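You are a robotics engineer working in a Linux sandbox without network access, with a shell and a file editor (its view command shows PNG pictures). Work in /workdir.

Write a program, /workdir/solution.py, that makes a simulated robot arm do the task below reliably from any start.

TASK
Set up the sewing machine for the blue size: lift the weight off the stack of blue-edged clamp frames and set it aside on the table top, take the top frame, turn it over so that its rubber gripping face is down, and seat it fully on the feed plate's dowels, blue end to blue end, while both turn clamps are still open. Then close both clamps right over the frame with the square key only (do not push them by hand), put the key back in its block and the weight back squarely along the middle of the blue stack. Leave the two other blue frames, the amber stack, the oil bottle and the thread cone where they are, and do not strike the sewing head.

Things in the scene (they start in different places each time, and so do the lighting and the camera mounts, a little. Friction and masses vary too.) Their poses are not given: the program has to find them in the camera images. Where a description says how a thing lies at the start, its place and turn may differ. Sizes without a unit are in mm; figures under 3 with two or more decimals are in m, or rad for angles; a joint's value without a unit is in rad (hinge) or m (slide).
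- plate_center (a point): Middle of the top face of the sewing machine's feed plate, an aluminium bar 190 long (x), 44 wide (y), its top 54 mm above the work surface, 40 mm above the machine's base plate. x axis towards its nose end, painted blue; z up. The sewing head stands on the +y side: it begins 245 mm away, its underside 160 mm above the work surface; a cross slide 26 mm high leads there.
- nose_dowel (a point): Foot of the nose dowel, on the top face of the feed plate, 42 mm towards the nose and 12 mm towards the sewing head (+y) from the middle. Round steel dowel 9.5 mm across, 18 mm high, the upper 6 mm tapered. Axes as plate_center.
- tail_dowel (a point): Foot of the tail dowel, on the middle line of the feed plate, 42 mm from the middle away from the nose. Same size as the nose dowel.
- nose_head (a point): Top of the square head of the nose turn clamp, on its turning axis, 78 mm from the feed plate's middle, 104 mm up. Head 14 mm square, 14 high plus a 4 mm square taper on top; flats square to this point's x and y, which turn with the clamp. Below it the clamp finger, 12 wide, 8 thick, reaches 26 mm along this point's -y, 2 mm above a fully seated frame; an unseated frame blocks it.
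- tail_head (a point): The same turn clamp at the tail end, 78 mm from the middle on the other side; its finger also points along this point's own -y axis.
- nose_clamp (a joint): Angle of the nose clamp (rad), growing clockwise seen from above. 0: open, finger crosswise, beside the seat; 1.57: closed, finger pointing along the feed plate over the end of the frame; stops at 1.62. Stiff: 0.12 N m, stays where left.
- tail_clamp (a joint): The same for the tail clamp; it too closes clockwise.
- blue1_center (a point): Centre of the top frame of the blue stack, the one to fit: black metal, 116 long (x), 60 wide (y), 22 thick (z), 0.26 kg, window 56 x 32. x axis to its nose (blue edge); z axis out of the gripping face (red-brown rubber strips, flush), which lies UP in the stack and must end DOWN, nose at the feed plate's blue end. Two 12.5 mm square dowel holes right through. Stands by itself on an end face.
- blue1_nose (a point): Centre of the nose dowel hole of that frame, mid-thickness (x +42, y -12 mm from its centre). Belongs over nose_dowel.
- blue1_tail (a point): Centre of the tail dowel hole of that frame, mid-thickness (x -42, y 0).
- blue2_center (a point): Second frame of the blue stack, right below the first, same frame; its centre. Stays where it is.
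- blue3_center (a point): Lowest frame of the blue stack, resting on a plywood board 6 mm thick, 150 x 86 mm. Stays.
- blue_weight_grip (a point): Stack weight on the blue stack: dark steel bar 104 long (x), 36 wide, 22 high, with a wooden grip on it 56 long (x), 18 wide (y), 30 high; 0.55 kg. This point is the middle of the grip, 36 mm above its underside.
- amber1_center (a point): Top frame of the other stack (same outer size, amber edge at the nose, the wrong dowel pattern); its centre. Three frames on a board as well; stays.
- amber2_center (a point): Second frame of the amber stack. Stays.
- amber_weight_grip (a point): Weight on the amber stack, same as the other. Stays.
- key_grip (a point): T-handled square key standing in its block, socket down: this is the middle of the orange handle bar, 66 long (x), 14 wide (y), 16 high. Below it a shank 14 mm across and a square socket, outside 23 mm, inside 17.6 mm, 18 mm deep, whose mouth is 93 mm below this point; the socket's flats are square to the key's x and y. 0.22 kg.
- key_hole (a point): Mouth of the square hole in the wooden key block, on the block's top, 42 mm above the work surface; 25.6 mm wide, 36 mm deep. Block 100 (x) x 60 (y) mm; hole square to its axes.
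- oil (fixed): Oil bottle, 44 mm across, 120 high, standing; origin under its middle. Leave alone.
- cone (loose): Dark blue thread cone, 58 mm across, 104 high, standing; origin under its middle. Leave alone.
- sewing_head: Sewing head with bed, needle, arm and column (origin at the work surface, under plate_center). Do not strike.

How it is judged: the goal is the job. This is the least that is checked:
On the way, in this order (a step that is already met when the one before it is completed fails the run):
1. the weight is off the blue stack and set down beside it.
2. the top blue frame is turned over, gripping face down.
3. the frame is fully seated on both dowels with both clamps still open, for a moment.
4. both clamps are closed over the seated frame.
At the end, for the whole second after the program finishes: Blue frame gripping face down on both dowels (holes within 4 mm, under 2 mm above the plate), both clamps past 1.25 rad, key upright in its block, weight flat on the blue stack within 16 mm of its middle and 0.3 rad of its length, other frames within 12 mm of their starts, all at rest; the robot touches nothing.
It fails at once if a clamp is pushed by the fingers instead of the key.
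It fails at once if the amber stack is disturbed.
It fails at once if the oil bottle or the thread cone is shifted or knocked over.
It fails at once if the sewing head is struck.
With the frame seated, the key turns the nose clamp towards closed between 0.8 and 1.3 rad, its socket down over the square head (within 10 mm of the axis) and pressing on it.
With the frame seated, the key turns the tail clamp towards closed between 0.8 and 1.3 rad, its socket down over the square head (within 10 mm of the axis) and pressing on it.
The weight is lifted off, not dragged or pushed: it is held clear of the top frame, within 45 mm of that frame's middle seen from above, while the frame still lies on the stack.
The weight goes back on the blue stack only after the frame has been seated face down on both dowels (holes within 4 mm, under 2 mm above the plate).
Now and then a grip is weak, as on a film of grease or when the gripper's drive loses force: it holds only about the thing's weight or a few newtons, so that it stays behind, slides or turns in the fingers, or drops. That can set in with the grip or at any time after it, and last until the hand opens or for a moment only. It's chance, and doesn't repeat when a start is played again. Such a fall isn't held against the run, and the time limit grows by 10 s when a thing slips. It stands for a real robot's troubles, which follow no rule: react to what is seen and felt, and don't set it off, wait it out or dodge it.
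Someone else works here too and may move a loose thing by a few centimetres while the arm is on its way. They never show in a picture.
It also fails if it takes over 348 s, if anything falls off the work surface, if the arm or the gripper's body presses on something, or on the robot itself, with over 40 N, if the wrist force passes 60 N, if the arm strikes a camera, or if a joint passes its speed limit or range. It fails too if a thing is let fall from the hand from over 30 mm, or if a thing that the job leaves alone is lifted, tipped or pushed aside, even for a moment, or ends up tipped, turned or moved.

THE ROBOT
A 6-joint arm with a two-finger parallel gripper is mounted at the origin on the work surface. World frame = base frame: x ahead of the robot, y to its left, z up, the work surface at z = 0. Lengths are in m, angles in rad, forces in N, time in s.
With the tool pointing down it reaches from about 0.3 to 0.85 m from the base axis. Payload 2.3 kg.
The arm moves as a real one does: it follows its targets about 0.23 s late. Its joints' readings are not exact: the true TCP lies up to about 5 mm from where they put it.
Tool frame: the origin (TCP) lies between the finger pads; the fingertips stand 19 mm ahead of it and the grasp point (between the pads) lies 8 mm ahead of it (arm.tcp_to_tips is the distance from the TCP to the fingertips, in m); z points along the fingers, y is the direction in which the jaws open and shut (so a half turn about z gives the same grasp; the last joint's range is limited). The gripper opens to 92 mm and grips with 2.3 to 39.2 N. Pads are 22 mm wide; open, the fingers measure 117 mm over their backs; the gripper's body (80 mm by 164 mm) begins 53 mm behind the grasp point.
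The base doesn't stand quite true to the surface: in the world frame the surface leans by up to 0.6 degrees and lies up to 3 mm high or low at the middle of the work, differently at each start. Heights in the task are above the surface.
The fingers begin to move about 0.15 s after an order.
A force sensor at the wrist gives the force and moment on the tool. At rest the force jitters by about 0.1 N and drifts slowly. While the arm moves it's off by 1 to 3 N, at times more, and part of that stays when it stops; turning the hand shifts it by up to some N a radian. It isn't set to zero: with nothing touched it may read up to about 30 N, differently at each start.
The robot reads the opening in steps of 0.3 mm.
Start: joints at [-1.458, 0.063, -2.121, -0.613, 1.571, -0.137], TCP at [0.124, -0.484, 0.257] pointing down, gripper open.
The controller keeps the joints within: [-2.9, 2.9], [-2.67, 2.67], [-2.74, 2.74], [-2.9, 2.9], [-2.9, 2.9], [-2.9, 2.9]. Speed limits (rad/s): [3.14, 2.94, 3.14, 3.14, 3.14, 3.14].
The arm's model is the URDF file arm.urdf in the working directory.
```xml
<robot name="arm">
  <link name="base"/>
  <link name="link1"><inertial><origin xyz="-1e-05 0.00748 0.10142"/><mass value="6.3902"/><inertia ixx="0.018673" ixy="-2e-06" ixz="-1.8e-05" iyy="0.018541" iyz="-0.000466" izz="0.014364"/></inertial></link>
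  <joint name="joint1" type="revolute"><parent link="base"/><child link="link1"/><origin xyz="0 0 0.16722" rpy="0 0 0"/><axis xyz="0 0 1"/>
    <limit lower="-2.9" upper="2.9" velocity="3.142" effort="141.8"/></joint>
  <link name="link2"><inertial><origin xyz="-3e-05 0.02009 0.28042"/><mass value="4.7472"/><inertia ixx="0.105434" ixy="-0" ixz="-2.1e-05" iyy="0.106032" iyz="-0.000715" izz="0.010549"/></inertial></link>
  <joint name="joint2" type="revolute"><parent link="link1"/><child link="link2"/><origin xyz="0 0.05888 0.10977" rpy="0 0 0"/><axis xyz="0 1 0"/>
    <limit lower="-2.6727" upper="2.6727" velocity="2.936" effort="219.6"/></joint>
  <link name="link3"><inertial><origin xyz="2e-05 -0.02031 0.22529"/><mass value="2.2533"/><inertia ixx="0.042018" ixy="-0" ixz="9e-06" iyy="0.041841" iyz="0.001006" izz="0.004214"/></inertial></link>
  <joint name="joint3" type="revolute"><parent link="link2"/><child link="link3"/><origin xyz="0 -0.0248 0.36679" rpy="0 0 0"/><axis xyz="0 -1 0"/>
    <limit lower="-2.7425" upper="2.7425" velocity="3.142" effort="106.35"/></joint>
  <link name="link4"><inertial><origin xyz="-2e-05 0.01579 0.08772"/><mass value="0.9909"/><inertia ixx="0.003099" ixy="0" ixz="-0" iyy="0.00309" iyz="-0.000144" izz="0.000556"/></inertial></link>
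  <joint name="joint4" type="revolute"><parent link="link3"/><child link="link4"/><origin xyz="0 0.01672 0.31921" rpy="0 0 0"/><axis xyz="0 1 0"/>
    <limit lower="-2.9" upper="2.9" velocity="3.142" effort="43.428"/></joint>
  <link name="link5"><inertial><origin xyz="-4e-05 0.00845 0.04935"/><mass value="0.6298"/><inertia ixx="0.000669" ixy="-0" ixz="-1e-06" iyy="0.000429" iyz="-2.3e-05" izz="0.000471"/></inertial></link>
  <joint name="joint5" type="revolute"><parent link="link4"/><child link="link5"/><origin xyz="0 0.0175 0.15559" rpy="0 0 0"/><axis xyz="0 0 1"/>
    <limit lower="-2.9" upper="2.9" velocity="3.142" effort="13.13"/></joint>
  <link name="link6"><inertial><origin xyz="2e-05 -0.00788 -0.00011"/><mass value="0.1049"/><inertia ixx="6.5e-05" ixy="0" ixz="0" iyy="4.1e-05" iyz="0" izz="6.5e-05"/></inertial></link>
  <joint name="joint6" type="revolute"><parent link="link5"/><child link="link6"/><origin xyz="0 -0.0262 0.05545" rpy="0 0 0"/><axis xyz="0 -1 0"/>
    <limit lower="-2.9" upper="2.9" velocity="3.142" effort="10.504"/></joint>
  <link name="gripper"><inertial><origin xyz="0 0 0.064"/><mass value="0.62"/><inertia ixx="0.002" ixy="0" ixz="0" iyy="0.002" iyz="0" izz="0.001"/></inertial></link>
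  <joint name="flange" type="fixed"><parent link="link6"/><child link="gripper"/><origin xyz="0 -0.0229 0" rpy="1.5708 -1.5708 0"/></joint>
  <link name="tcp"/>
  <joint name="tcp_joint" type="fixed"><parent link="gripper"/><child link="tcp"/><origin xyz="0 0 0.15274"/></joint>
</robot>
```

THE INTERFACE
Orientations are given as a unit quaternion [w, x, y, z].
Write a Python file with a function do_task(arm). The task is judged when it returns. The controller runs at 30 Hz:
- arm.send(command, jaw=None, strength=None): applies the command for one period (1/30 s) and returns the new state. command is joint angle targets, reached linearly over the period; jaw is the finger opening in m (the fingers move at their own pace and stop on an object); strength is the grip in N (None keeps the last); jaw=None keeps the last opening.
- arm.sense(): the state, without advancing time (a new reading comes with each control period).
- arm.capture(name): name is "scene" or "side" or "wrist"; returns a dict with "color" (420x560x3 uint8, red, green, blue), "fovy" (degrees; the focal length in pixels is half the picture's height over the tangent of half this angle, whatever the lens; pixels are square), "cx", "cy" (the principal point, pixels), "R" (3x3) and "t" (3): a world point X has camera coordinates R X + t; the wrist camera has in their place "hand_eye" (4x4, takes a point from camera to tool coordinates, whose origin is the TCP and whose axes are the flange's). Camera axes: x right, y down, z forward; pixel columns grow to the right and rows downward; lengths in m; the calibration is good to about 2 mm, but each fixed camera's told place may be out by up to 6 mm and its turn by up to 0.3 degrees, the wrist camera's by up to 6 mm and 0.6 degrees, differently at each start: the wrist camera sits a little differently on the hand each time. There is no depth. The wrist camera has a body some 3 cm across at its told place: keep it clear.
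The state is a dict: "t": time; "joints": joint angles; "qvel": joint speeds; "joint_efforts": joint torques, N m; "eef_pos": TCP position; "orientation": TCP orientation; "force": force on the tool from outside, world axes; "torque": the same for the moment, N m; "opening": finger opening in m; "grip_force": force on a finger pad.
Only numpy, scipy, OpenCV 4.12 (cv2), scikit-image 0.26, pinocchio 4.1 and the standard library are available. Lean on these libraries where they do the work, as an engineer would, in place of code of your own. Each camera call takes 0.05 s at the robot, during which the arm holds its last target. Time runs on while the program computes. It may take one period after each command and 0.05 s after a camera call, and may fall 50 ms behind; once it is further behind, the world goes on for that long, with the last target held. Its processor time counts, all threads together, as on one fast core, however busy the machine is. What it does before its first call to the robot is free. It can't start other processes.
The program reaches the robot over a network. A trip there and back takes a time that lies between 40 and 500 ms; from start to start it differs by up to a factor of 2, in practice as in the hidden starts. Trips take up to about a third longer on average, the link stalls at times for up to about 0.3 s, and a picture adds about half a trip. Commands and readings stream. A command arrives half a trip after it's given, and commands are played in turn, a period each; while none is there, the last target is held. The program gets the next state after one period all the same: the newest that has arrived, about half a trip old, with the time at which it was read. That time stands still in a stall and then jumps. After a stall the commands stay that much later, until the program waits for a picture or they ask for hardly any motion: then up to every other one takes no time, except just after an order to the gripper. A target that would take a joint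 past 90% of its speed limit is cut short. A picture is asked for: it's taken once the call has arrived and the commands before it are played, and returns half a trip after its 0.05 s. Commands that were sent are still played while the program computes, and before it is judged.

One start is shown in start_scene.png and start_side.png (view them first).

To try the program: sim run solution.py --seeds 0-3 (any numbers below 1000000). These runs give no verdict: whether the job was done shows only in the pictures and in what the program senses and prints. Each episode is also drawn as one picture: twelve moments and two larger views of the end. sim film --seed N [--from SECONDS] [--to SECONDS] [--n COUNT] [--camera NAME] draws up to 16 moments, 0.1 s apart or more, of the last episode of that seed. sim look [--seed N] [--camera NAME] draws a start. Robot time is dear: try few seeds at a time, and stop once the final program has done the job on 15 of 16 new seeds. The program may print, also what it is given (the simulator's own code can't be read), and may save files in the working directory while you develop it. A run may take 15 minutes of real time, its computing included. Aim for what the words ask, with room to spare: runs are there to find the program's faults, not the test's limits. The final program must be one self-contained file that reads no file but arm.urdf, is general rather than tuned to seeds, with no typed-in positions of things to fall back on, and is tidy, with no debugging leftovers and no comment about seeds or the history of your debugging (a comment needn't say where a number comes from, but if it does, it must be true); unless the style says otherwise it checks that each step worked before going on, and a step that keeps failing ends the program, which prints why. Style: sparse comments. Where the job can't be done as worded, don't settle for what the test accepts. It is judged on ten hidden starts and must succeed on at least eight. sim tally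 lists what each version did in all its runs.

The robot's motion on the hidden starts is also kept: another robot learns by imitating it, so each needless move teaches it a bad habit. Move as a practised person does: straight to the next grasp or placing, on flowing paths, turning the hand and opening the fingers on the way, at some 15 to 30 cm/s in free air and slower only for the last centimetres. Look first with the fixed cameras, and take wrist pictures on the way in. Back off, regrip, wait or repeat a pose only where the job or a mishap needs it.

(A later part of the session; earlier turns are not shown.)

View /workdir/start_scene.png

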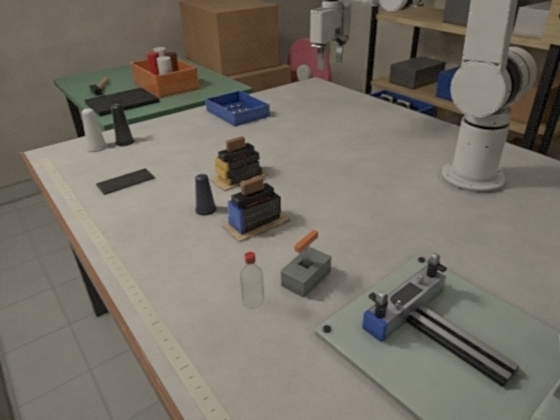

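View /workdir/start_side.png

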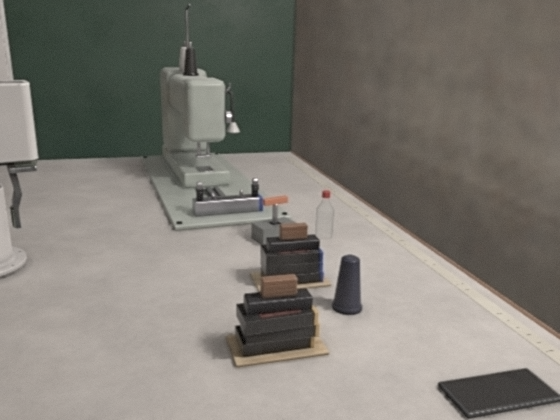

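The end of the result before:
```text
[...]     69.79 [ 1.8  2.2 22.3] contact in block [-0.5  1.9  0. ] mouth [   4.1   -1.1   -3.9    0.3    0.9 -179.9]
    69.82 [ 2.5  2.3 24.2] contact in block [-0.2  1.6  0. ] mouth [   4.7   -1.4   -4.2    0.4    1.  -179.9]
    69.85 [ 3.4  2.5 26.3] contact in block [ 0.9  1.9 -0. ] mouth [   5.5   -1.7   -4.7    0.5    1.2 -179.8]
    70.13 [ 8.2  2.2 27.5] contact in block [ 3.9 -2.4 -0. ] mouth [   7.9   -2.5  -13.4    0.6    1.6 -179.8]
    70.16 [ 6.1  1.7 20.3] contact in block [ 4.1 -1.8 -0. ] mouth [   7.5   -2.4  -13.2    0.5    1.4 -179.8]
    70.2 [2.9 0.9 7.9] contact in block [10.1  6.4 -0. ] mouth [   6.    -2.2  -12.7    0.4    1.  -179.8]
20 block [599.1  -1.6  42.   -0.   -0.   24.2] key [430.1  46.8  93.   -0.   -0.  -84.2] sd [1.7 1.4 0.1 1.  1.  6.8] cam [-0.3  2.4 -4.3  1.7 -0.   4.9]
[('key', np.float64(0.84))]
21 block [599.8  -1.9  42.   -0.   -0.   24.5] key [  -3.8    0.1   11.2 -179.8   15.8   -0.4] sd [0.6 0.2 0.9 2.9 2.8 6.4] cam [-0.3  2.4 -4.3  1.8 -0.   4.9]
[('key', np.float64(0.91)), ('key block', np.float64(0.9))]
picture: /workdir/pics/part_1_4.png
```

```bash
cd /workdir && cat > dev/res.py <<'E'
from rd import *
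from collections import defaultdict
name=sys.argv[1];held=sys.argv[2]=='1';A=defaultdict(list)
for tag in sys.argv[3:]:
    R=load(tag);V=views(R)
    for r in R:
        if r[0]=='fit' and r[2]==name and r[1]>3 and r[3]>.6:
            w=world(r[4]);t=w.D[name];v=V[r[1]]['v']
            if (t.parent is HAND)!=held:continue
            M=inv(w.camera(v))@w.pose(t,v.q);sh=t.shape;i=visible_edges(v,sh,M,w.blockers(v,[t]));X=carry(M,sh.points[i]);n=v.across(X,sh.along[i]@M[:3,:3].T)
            gap,s=v.nearest_edges(v.project(X),n,2.5)
            c=sh.points[i].copy();al=sh.along[i];c=c-(c*al).sum(1)[:,None]*al
            out=(v.project(X+1e-4*(sh.faces[i].sum(1)@M[:3,:3].T))-v.project(X));sg=np.sign((out*n).sum(1))
            G=defaultdict(list)
            for k in range(len(i)):
                if np.abs(al[k]).max()>.999 and s[k]>.008:
                    ax=np.abs(al[k]).argmax();cc=(c[k]*1000).round();cc[:2]=abs(cc[:2]);G[('xyz'[ax],*map(int,cc))].append(gap[k]*sg[k]*X[k,2]/v.focal*1000)
            for g in G:A[g].append(np.median(G[g]))
for g in sorted(A):print(g,len(A[g]),round(np.median(A[g]),2),np.round(A[g][:14],1))
E
python dev/res.py 'key block' 0 53385 56443 56207 52054; python dev/res.py key 1 53385 56443 56207 52054;python dev/res.py key 0 53385 56443 56207 52054; python dev/raw.py 52054 210,360,110,260,6,2 15 21 16 14
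```

View /workdir/pics/z.png

```text
('x', 0, 13, 0) 12 0.07 [ 0.5  0.  -0.3  0.2 -0.  -0.1  0.3  0.1  0.5  0.   0.6 -0. ]
('x', 0, 30, 0) 12 -0.03 [ 0. -0. -0. -0.  0.  0. -0. -0. -0.  0. -0. -0.]
('y', 13, 0, 0) 12 -0.14 [-0.4  0.1 -0.3  0.1 -0.5  0.   0.1 -0.7 -0.1 -0.2 -0.1  0.1]
('y', 50, 0, -42) 12 -0.05 [-0.  -0.1 -0.4 -0.   0.  -0.1  0.1  0.  -0.1 -0.  -0.4 -0.1]
('y', 50, 0, 0) 12 0.04 [-0.1  0.1  0.1  0.1  0.1 -0.2 -0.6  0.   0.   0.   0.4 -0.3]
('z', 50, 30, 0) 9 -0.05 [-0.1 -1.2 -0.   0.  -0.3  0.2 -0.1  0.  -0.1]
('x', 0, 7, -8) 1 0.79 [0.8]
('x', 0, 7, 8) 16 0.15 [0.2 0.2 0.1 0.1 0.1 0.1 0.1 0.2 0.2 0.1 0.2 0.  0.1 0.1]
('x', 0, 12, -69) 17 -0.18 [-0.4 -0.3 -0.7 -0.   0.  -0.  -0.  -0.2 -0.8 -0.2 -0.2 -0.6  0.  -0. ]
('y', 12, 0, -93) 17 0.02 [ 0.1  1.  -0.1 -0.1 -0.1  0.1  0.2 -0.1  0.1  0.  -0.2  0.2 -0.2  0. ]
('y', 12, 0, -69) 17 -0.24 [-0.4 -0.4 -0.4  0.   0.1 -0.2 -0.1  0.1 -0.5 -0.6 -0.2  0.1  0.1 -0.6]
('y', 33, 0, -8) 17 -0.01 [-0.4  0.1  0.1 -0.7 -0.7 -0.4 -0.2 -0.4 -0.3  0.   0.4 -0.2  0.   0.7]
('y', 33, 0, 8) 16 -0.01 [-0.  -0.2 -0.3 -0.  -0.   0.   0.4  0.3  0.  -0.  -0.3  0.2 -0.2 -0. ]
('z', 0, 7, 0) 15 0.14 [-0.2 -0.1 -0.1  0.3  0.1  0.2  0.1  0.7  0.2  0.6  0.3  0.1  0.1  0.2]
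('z', 12, 12, 0) 17 0.11 [-0.1  0.2 -0.  -0.   0.2  0.1  0.1  0.3  0.1 -0.1  0.1  0.  -0.   0.2]
('z', 33, 7, 0) 17 0.06 [ 0.   0.1  0.   0.1  0.4 -0.2  0.1  0.1 -0.1 -0.   0.2  0.2  0.1  0.1]
('x', 0, 7, -8) 3 -0.04 [-0.   0.1 -0.2]
('x', 0, 7, 8) 5 0.17 [0.1 0.3 0.2 0.3 0.1]
('x', 0, 12, -69) 1 -0.33 [-0.3]
('y', 12, 0, -93) 1 0.05 [0.]
('y', 12, 0, -69) 1 -0.06 [-0.1]
('y', 33, 0, -8) 5 -0.19 [-0.1 -0.7 -0.5  0.1 -0.2]
('y', 33, 0, 8) 5 -0.12 [-0.5  0.1 -0.  -0.5 -0.1]
('z', 0, 7, 0) 5 -0.29 [-0.6 -0.3 -0.3  0.4  0.2]
('z', 12, 12, 0) 1 0.02 [0.]
('z', 33, 7, 0) 5 0.18 [0.  0.2 0.2 0.2 0.2]
```

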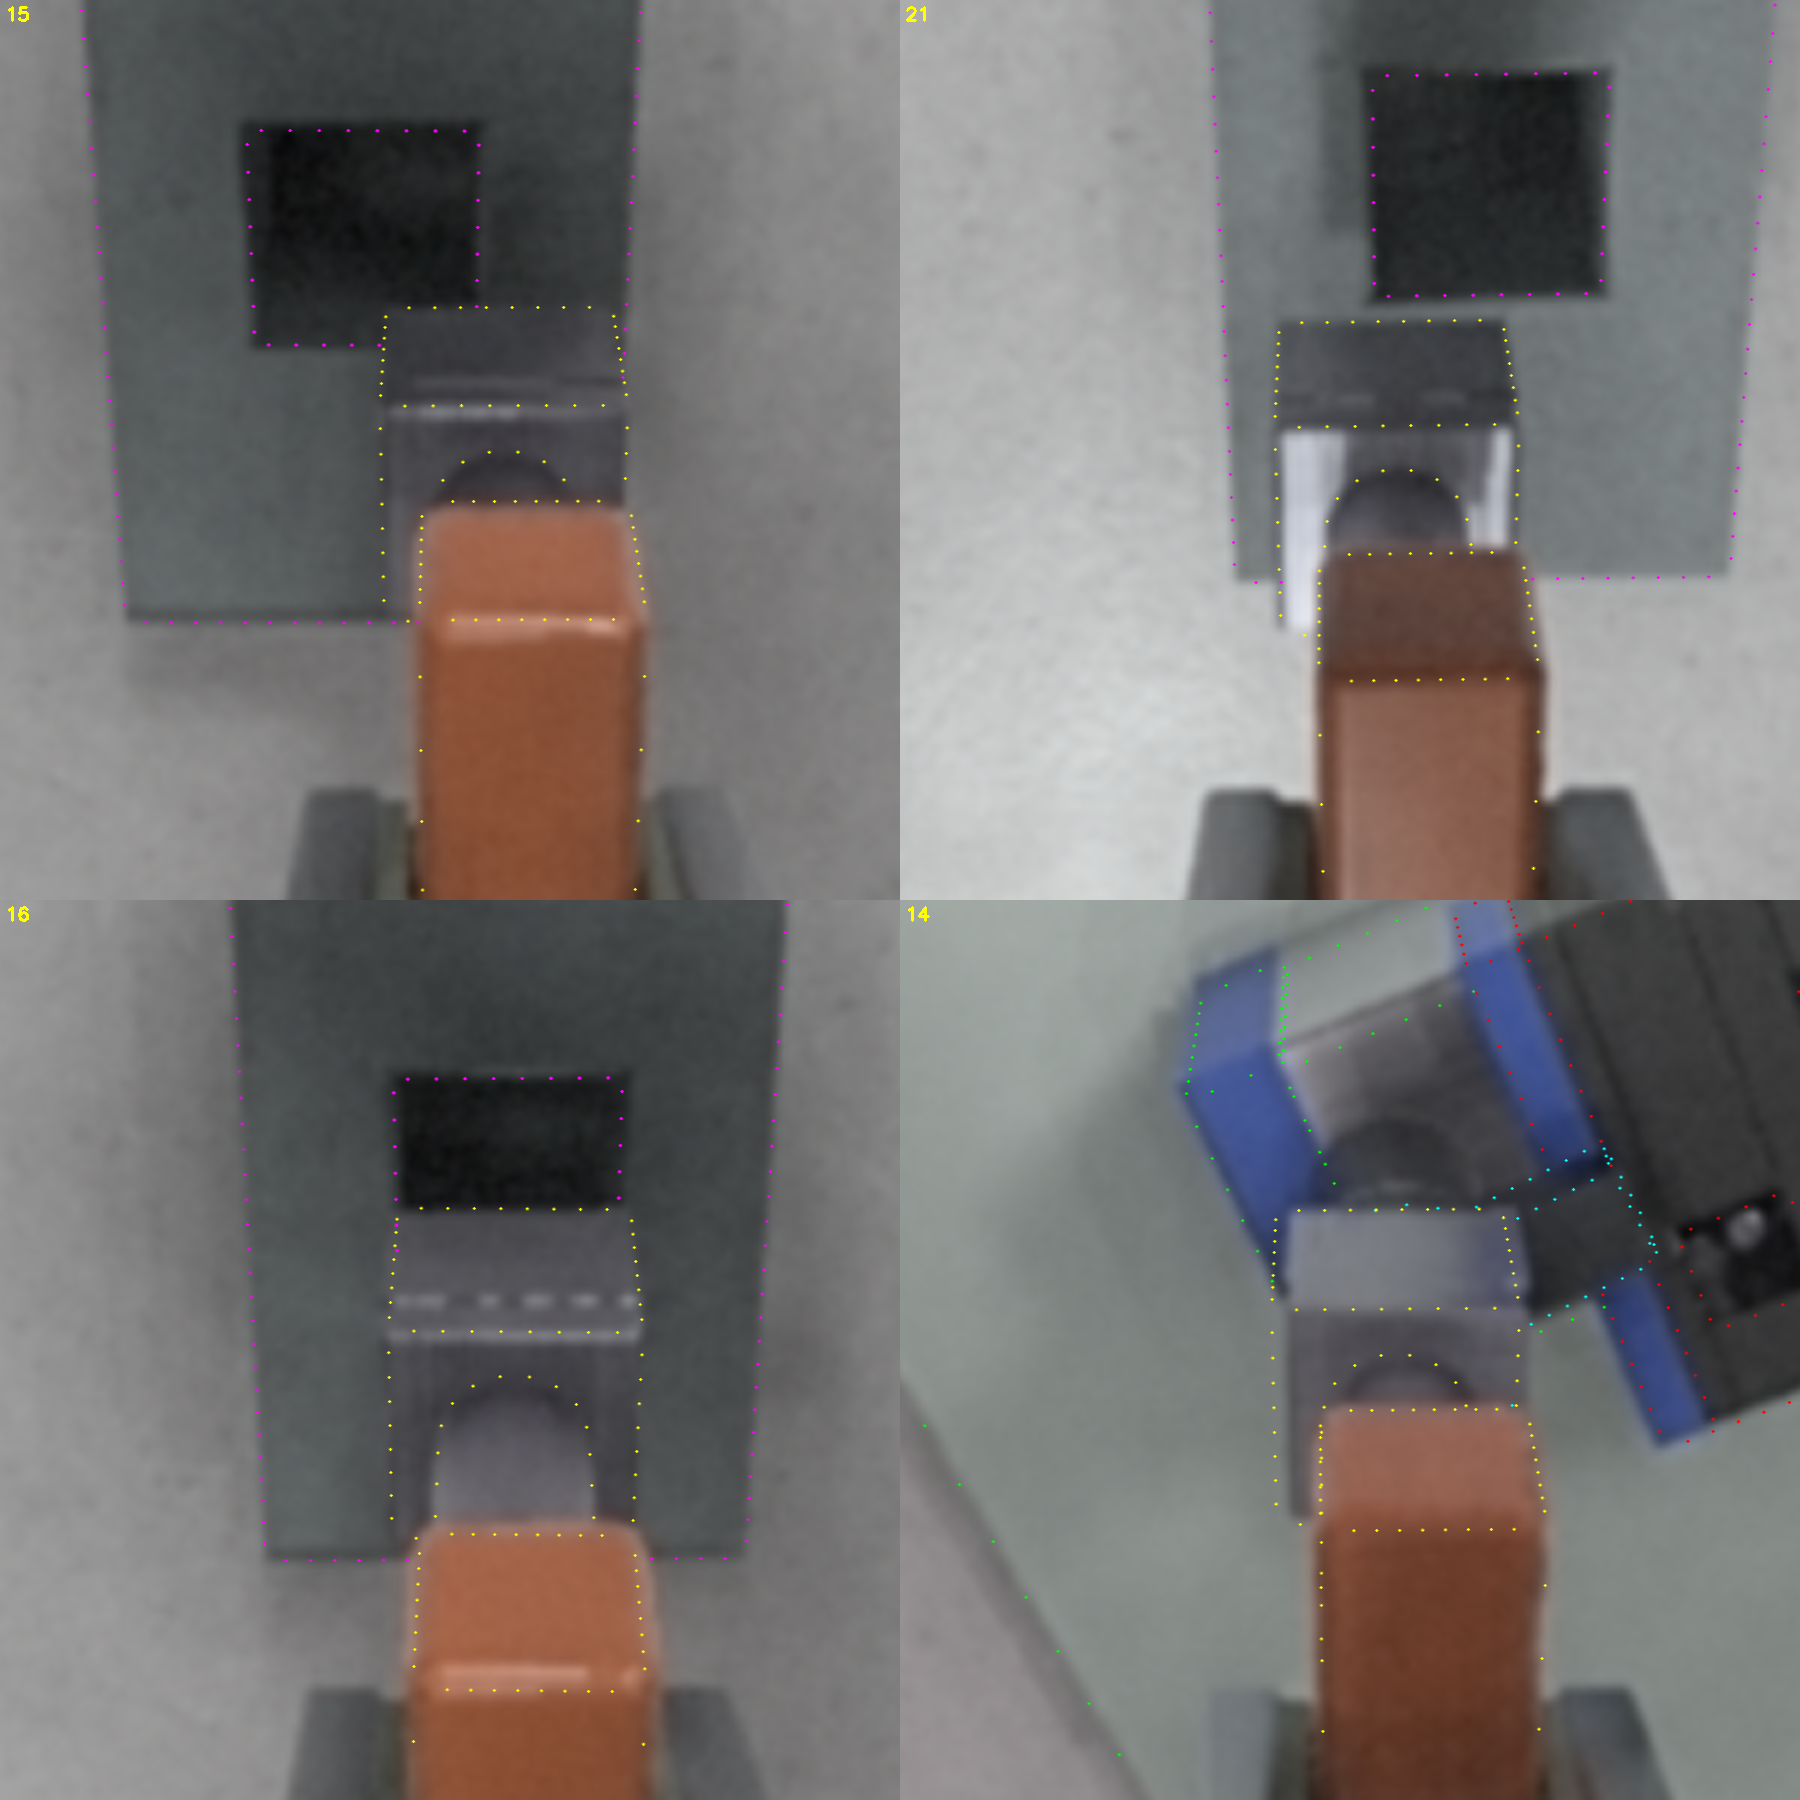

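View /workdir/pics/part_1_4.png

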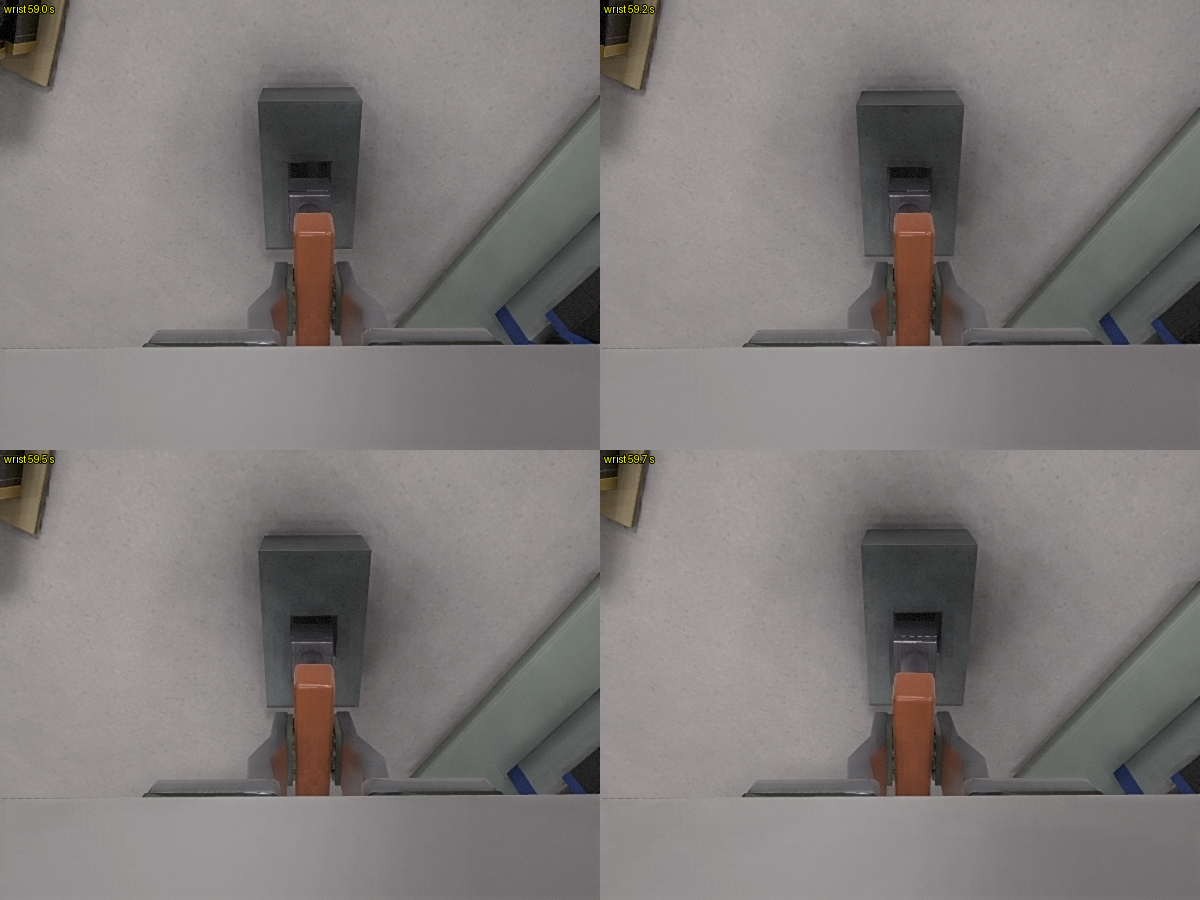

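```bash
cd /workdir && sim film --seed 4 --from 57.8 --to 59.4 --n 16 --camera wrist && cat > dev/t9.py <<'E'
from rd import *
import copy
R=load('52054');V=views(R);L=log(R);im=cv2.imread(sorted(glob.glob('pics/part_*_4.png'))[-1])[...,::-1];print(im.shape)
t=np.array([s['t'] for c,j,s in L]);Q=np.array([s['joints'] for c,j,s in L])
h,wd=im.shape[0]//4,im.shape[1]//4
for k,tt in enumerate(np.linspace(57.8,59.4,16)):
    sub=cv2.resize(im[k//4*h:(k//4+1)*h,k%4*wd:(k%4+1)*wd],(560,420),interpolation=cv2.INTER_AREA)
    q=np.array([np.interp(tt,t,Q[:,i]) for i in range(6)]);v=View('wrist',{**V[15]['shot'],'color':sub},q,.014)
    w=world(V[15]['post']);b,key=w.D['key block'],w.D['key'];B=w.pose(b)
    T,f=w.trial(v,b,B,np.array([.003,.003,.003,1e-4,1e-4,.01]))
    K,g=w.trial(v,key,w.pose(key,q),np.array([.0005,.0005,.0005,.01,.01,.01]))
    print(round(tt,2),'blk',show(inv(B)@T)[[0,1,2,5]],round(f.support,2),'mouth pred',show(inv(B)@w.pose(key,q)@rigid((0,0,-.093)))[:3],'seen',show(inv(T)@K@rigid((0,0,-.093)))[:3])
E
python dev/t9.py
```

```text
picture: /workdir/pics/part_2_4.png
(900, 1200, 3)
57.8 blk [ 1.5 -0.8  0.4 -0. ] 0.06 mouth pred [16.4 26.3 34.9] seen [15.8 25.8 35. ]
57.91 blk [ 2.   3.4 -2.6  1. ] 0.52 mouth pred [12.3 20.7 31. ] seen [12.7 15.8 34.2]
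58.01 blk [ 4.  -1.4 -5.5  0.3] 0.99 mouth pred [ 8.1 15.3 27.3] seen [ 6.3 15.3 33.3]
58.12 blk [ 3.4 -2.3 -5.   0.1] 0.88 mouth pred [ 7.  14.2 26.4] seen [ 5.7 15.1 31.9]
58.23 blk [ 3.4 -2.3 -5.8  0. ] 0.92 mouth pred [ 6.7 14.  26. ] seen [ 5.4 14.9 32.3]
58.33 blk [ 3.1 -2.3 -5.5  0.1] 0.95 mouth pred [ 6.5 13.9 25.6] seen [ 5.5 14.9 31.6]
58.44 blk [ 2.7 -2.4 -4.2  0.1] 0.9 mouth pred [ 6.4 13.8 25.4] seen [ 5.8 14.8 30.2]
58.55 blk [ 2.2 -3.  -4.2  0.3] 0.91 mouth pred [ 5.9 12.4 25.1] seen [ 5.7 14.4 29.9]
58.65 blk [ 1.8 -4.  -4.6  0. ] 0.89 mouth pred [ 4.4  9.1 24.1] seen [ 1.9 13.7 29.1]
58.76 blk [ 3.9 -0.4 -5.  -0. ] 0.98 mouth pred [ 2.3  4.8 22.3] seen [ 0.4  4.  27.9]
58.87 blk [ 3.8 -1.6 -5.  -0.1] 0.86 mouth pred [ 0.9  1.4 19.8] seen [-0.8  1.8 25.3]
58.97 blk [ 3.6 -2.1 -4.1 -0.2] 0.8 mouth pred [ 0.3  0.2 15.5] seen [-1.   0.8 20.1]
59.08 blk [ 2.9 -2.3 -4.4 -0.2] 0.95 mouth pred [-0.2  0.3  9.9] seen [-0.8  1.2 14.8]
59.19 blk [ 2.7 -2.1 -5.3 -0.2] 0.95 mouth pred [-0.4  0.4  6. ] seen [-3.8  0.6 11.7]
59.29 blk [ 2.9 -2.  -5.2 -0.2] 0.9 mouth pred [ 0.3 -0.   3.3] seen [-3.4  0.5  8.9]
59.4 blk [ 3.2 -2.  -4.9 -0.2] 0.85 mouth pred [ 0.5 -0.1 -1.5] seen [-3.9  0.7  3.8]
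```

```bash
cd /workdir && cat > dev/t10.py <<'E'
from rd import *
for tag in sys.argv[1:]:
    R=load(tag);V=views(R);L=log(R);st=[(r[1],r[2]) for r in R if r[0]=='step']
    t0=[t for n,t in st if n=='close_clamp'][0];t1=[t for n,t in st if n=='return_key'][0]
    qg=[s['joints'] for c,j,s in L if s['t']<=t0][-1];kp=max(k for k in V if V[k]['t']<t0)
    w=world(V[kp]['post']);print(tag,'key in block at pick',show(inv(w.pose(w.D['key block']))@w.pose(w.D['key'])@rigid((0,0,-.093))),qg.round(2))
    k1=min(k for k in V if V[k]['t']>t1);w1=world(V[k1]['post']);B=w1.pose(w1.D['key block']);print('  q',V[k1]['v'].q.round(2))
    for k in range(kp+1,k1+1):
        w=world(V[k]['post']);Lk=w.local(w.D['key']);print('  ',k,show(Lk),'mouth at grasp joints in block',show(inv(B)@w1.tool(qg)@Lk@rigid((0,0,-.093))))
E
python dev/t10.py 53385 56443 56207 52054
```

```text
53385 key in block at pick [  0.   -0.5 -36.    0.    0.   -0.7] [-0.05  0.81 -1.36 -0.32  1.62  0.21]
  q [-0.03  0.72 -1.3  -0.18  1.62  0.22]
   11 [  -1.     0.     7.6 -180.   -15.4  180. ] mouth at grasp joints in block [  0.2  -0.3 -35.3   0.2   0.4  -0.9]
   12 [  -1.     0.     7.6 -180.   -15.4  180. ] mouth at grasp joints in block [  0.2  -0.3 -35.3   0.2   0.4  -0.9]
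   13 [ -1.3  -0.    7.5 179.4 -15.  179.7] mouth at grasp joints in block [  1.   -1.6 -35.1  -0.5   0.1  -0.6]
   14 [ -1.3  -0.    7.5 179.4 -15.  179.7] mouth at grasp joints in block [  1.   -1.6 -35.1  -0.5   0.1  -0.6]
   15 [ -1.4   0.    7.2 179.8 -14.8 179.8] mouth at grasp joints in block [  1.4  -0.8 -34.8  -0.   -0.1  -0.7]
56443 key in block at pick [  0.4   0.2 -36.   -0.    0.    2. ] [-0.1   0.62 -1.72 -0.51  1.63  0.21]
  q [-0.08  0.51 -1.66 -0.35  1.65  0.27]
   11 [  -0.2   -0.     7.6 -179.9   15.2    0. ] mouth at grasp joints in block [ -0.1  -0.3 -35.3  -0.1  -0.1   1.6]
   12 [  -0.2   -0.     7.6 -179.9   15.2    0. ] mouth at grasp joints in block [ -0.1  -0.3 -35.3  -0.1  -0.1   1.6]
   13 [ -0.6  -0.1   7.2 179.9  15.2  -0.3] mouth at grasp joints in block [ -0.2  -0.3 -34.9  -0.2  -0.1   1.9]
   14 [ -0.6  -0.1   7.2 179.9  15.2  -0.3] mouth at grasp joints in block [ -0.2  -0.4 -34.9  -0.2  -0.1   1.9]
   15 [ -0.7   0.    7.1 179.6  15.1  -0.1] mouth at grasp joints in block [ -0.5  -1.  -34.7  -0.5   0.    1.7]
56207 key in block at pick [  0.3  -0.  -36.    0.    0.    0.9] [-0.1   0.67 -1.66 -0.53  1.45 -0.46]
  q [-0.16  0.54 -2.07 -1.26  1.71  2.62]
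   11 [  -1.1    0.1    9.2 -179.8   15.4   -0. ] mouth at grasp joints in block [ -2.8   0.2 -37.9   0.1  -0.2   1.1]
   12 [  -1.1    0.1    9.2 -179.8   15.4   -0. ] mouth at grasp joints in block [ -2.8   0.2 -37.9   0.1  -0.2   1.1]
   13 [  -0.7    0.1    8.9 -179.4   14.6    0.3] mouth at grasp joints in block [ -3.6   0.7 -37.7   0.5   0.5   0.8]
   14 [  -0.8    0.1    8.9 -179.4   14.6    0.3] mouth at grasp joints in block [ -3.7   0.7 -37.7   0.5   0.5   0.8]
   15 [  -0.9   -0.     8.5 -179.7   14.     0. ] mouth at grasp joints in block [ -4.7   0.5 -37.3   0.3   1.1   1.1]
52054 key in block at pick [  0.7   0.4 -36.    0.   -0.    1.6] [-0.08  0.62 -1.72 -0.54  1.44 -0.51]
  q [-0.14  0.51 -2.08 -1.23  1.71  2.58]
   11 [   0.1    0.     8.2 -179.9   15.1    0. ] mouth at grasp joints in block [ -2.9   0.8 -38.4   0.2   0.2   1.9]
   12 [   0.1    0.     8.2 -179.9   15.1    0. ] mouth at grasp joints in block [ -2.9   0.8 -38.4   0.2   0.2   1.9]
   13 [  -0.3    0.     7.8 -179.6   14.5    0. ] mouth at grasp joints in block [ -4.1   1.4 -37.9   0.6   0.8   1.9]
   14 [  -0.3    0.     7.8 -179.6   14.5    0. ] mouth at grasp joints in block [ -4.1   1.4 -37.9   0.6   0.8   1.9]
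   15 [  0.3   0.    7.7 179.8  14.3   0.1] mouth at grasp joints in block [ -3.8   0.4 -37.9  -0.1   1.    1.8]
```

```bash
cd /workdir && sim film --seed 6 --from 5.5 --to 19.5 --n 16 --camera scene; python dev/rd.py 54249 log 5.5 9 4; sim tally | tail -2
```

```text
picture: /workdir/pics/part_3_6.png
5.52 [ 630.6 -198.5  137.9] [ 633.7 -195.1  181.6] q6 -0.36 -0.42 F [0. 0. 0.] [0. 0. 0.] 46 46.0 0.0
5.65 [ 630.7 -198.3  124.5] [ 633.5 -195.5  173.8] q6 -0.36 -0.4 F [ 0.   0.4 -0.3] [-0.   -0.    0.01] 46 46.0 0.0
5.79 [ 630.7 -198.3  116.2] [ 631.4 -197.   159.9] q6 -0.36 -0.38 F [-0.7 -0.4 -0.5] [-0.01 -0.   -0.  ] 46 46.0 0.0
5.91 [ 630.8 -198.3  117.5] [ 630.9 -198.   149. ] q6 -0.36 -0.37 F [-0.2  0.1 -0.6] [-0.    0.01 -0.01] 46 46.0 0.0
6.05 [ 630.8 -198.3  118.1] [ 630.8 -198.2  135.9] q6 -0.36 -0.36 F [-0.2  0.  -0.4] [-0.01  0.   -0.  ] 0 46.0 0.0
6.15 [ 630.8 -198.3  118.1] [ 630.7 -198.2  127.2] q6 -0.36 -0.36 F [-0.2  0.2 -0.9] [-0.   -0.01 -0.  ] 0 46.0 0.0
6.33 [ 630.8 -198.3  118.1] [ 630.3 -198.1  118.1] q6 -0.36 -0.36 F [-0.1  0.2 -1.2] [-0.   -0.   -0.01] 0 46.0 0.0
6.45 [ 630.8 -198.3  118.1] [ 630.8 -198.3  118.4] q6 -0.36 -0.36 F [-0.3 -0.1 -0.7] [ 0. -0. -0.] 0 46.0 0.0
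6.59 [ 630.8 -198.3  118.1] [ 630.9 -198.4  118.5] q6 -0.36 -0.36 F [-0.2  0.  -0.9] [-0.    0.01 -0.  ] 0 32.9 0.0
6.72 [ 630.8 -198.3  118.1] [ 631.  -198.3  118.6] q6 -0.36 -0.36 F [0.1 0.4 0.3] [ 0.12 -0.07  0.02] 0 17.9 14.0
6.83 [ 630.8 -198.3  120.4] [ 631.  -198.3  118.6] q6 -0.36 -0.36 F [-0.1  0.4 -0.6] [-0.02  0.01 -0.  ] 0 17.9 14.0
6.99 [ 630.7 -198.4  136.7] [ 631.  -198.4  118.6] q6 -0.36 -0.36 F [ 0.3 -0.3 -0.4] [-0.2  -0.08 -0.02] 0 17.9 14.0
7.12 [ 630.6 -198.4  157.8] [ 631.  -198.4  118.6] q6 -0.36 -0.36 F [ 0.5 -0.3 -0.4] [-0.19 -0.07 -0.02] 0 17.9 14.0
7.23 [ 622.2 -201.5  166.7] [ 631.  -198.4  118.6] q6 -0.35 -0.36 F [ 0.6 -0.4 -0.7] [-0.19 -0.11 -0.03] 0 17.9 14.0
7.38 [ 593.7 -211.2  157.8] [ 629.  -197.7  121.4] q6 -0.32 -0.36 F [ 0.2 -0.8 -3.3] [-0.26 -0.01  0.01] 0 17.9 14.0
7.52 [ 555.7 -224.1  147.9] [ 629.4 -197.7  137.7] q6 -0.28 -0.36 F [ 0.1  0.1 -3.6] [ 0.07 -0.01 -0.  ] 0 17.9 14.0
7.66 [ 532.6 -232.1  142.2] [ 629.9 -200.   159.6] q6 -0.26 -0.36 F [ 0.6  0.6 -0.1] [ 0.01 -0.02 -0.  ] 0 1.3 0.0
7.79 [ 535.1 -231.4  142.8] [ 616.5 -205.4  164.2] q6 -0.26 -0.34 F [0.7 0.1 0.1] [ 0.01 -0.04 -0.01] 0 0.5 0.0
7.88 [ 538.8 -230.4  146. ] [ 597.5 -211.4  159. ] q6 -0.26 -0.32 F [ 0.3 -0.1  0.3] [ 0.   -0.02 -0.01] 0 0.5 0.0
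8.06 [ 538.8 -230.4  155.1] [ 555.6 -224.5  147.6] q6 -0.26 -0.28 F [-0.4 -0.5 -1.6] [-0.01  0.05 -0.02] 0 0.5 0.0
8.19 [ 540.6 -229.8  165.2] [ 539.4 -229.3  143.9] q6 -0.26 -0.27 F [-0.7 -0.  -0.7] [-0.02  0.06 -0.02] 0 0.5 0.0
8.32 [ 555.6 -224.4  179. ] [ 539.2 -230.5  144.8] q6 -0.23 -0.26 F [ 0.1  0.2 -0.8] [ 0.    0.   -0.02] 92 0.5 0.0
8.45 [ 583.2 -214.3  201.4] [ 539.  -230.4  147.5] q6 -0.18 -0.26 F [ 0.   0.3 -1. ] [ 0.   -0.   -0.01] 92 0.5 0.0
8.58 [ 612.1 -204.2  225.7] [ 539.2 -230.5  156.1] q6 -0.13 -0.26 F [-0.1  0.2 -0.5] [-0.01  0.02 -0.02] 92 0.5 0.0
8.72 [ 629.9 -198.5  240. ] [ 544.4 -228.9  167.2] q6 -0.11 -0.25 F [-0.4 -0.2 -0.2] [-0.01  0.03 -0.02] 92 0.5 0.0
8.85 [ 633.1 -197.8  242.2] [ 560.4 -223.2  181.8] q6 -0.1 -0.22 F [-0.7 -0.2 -0.6] [-0.02  0.04 -0.01] 92 8.7 0.0
8.98 [ 630.6 -198.7  240.1] [ 585.9 -215.2  204.2] q6 -0.11 -0.18 F [ 0.3  0.4 -0.3] [ 0.01  0.   -0.02] 92 25.5 0.0
version 10, trial.py: 4 runs, on seeds 3-6; peak wrist force 34 N, highest fall 0 mm, largest shift of a thing to be left alone 0 mm
The program as it stands hasn't run.
```

View /workdir/pics/part_3_6.png

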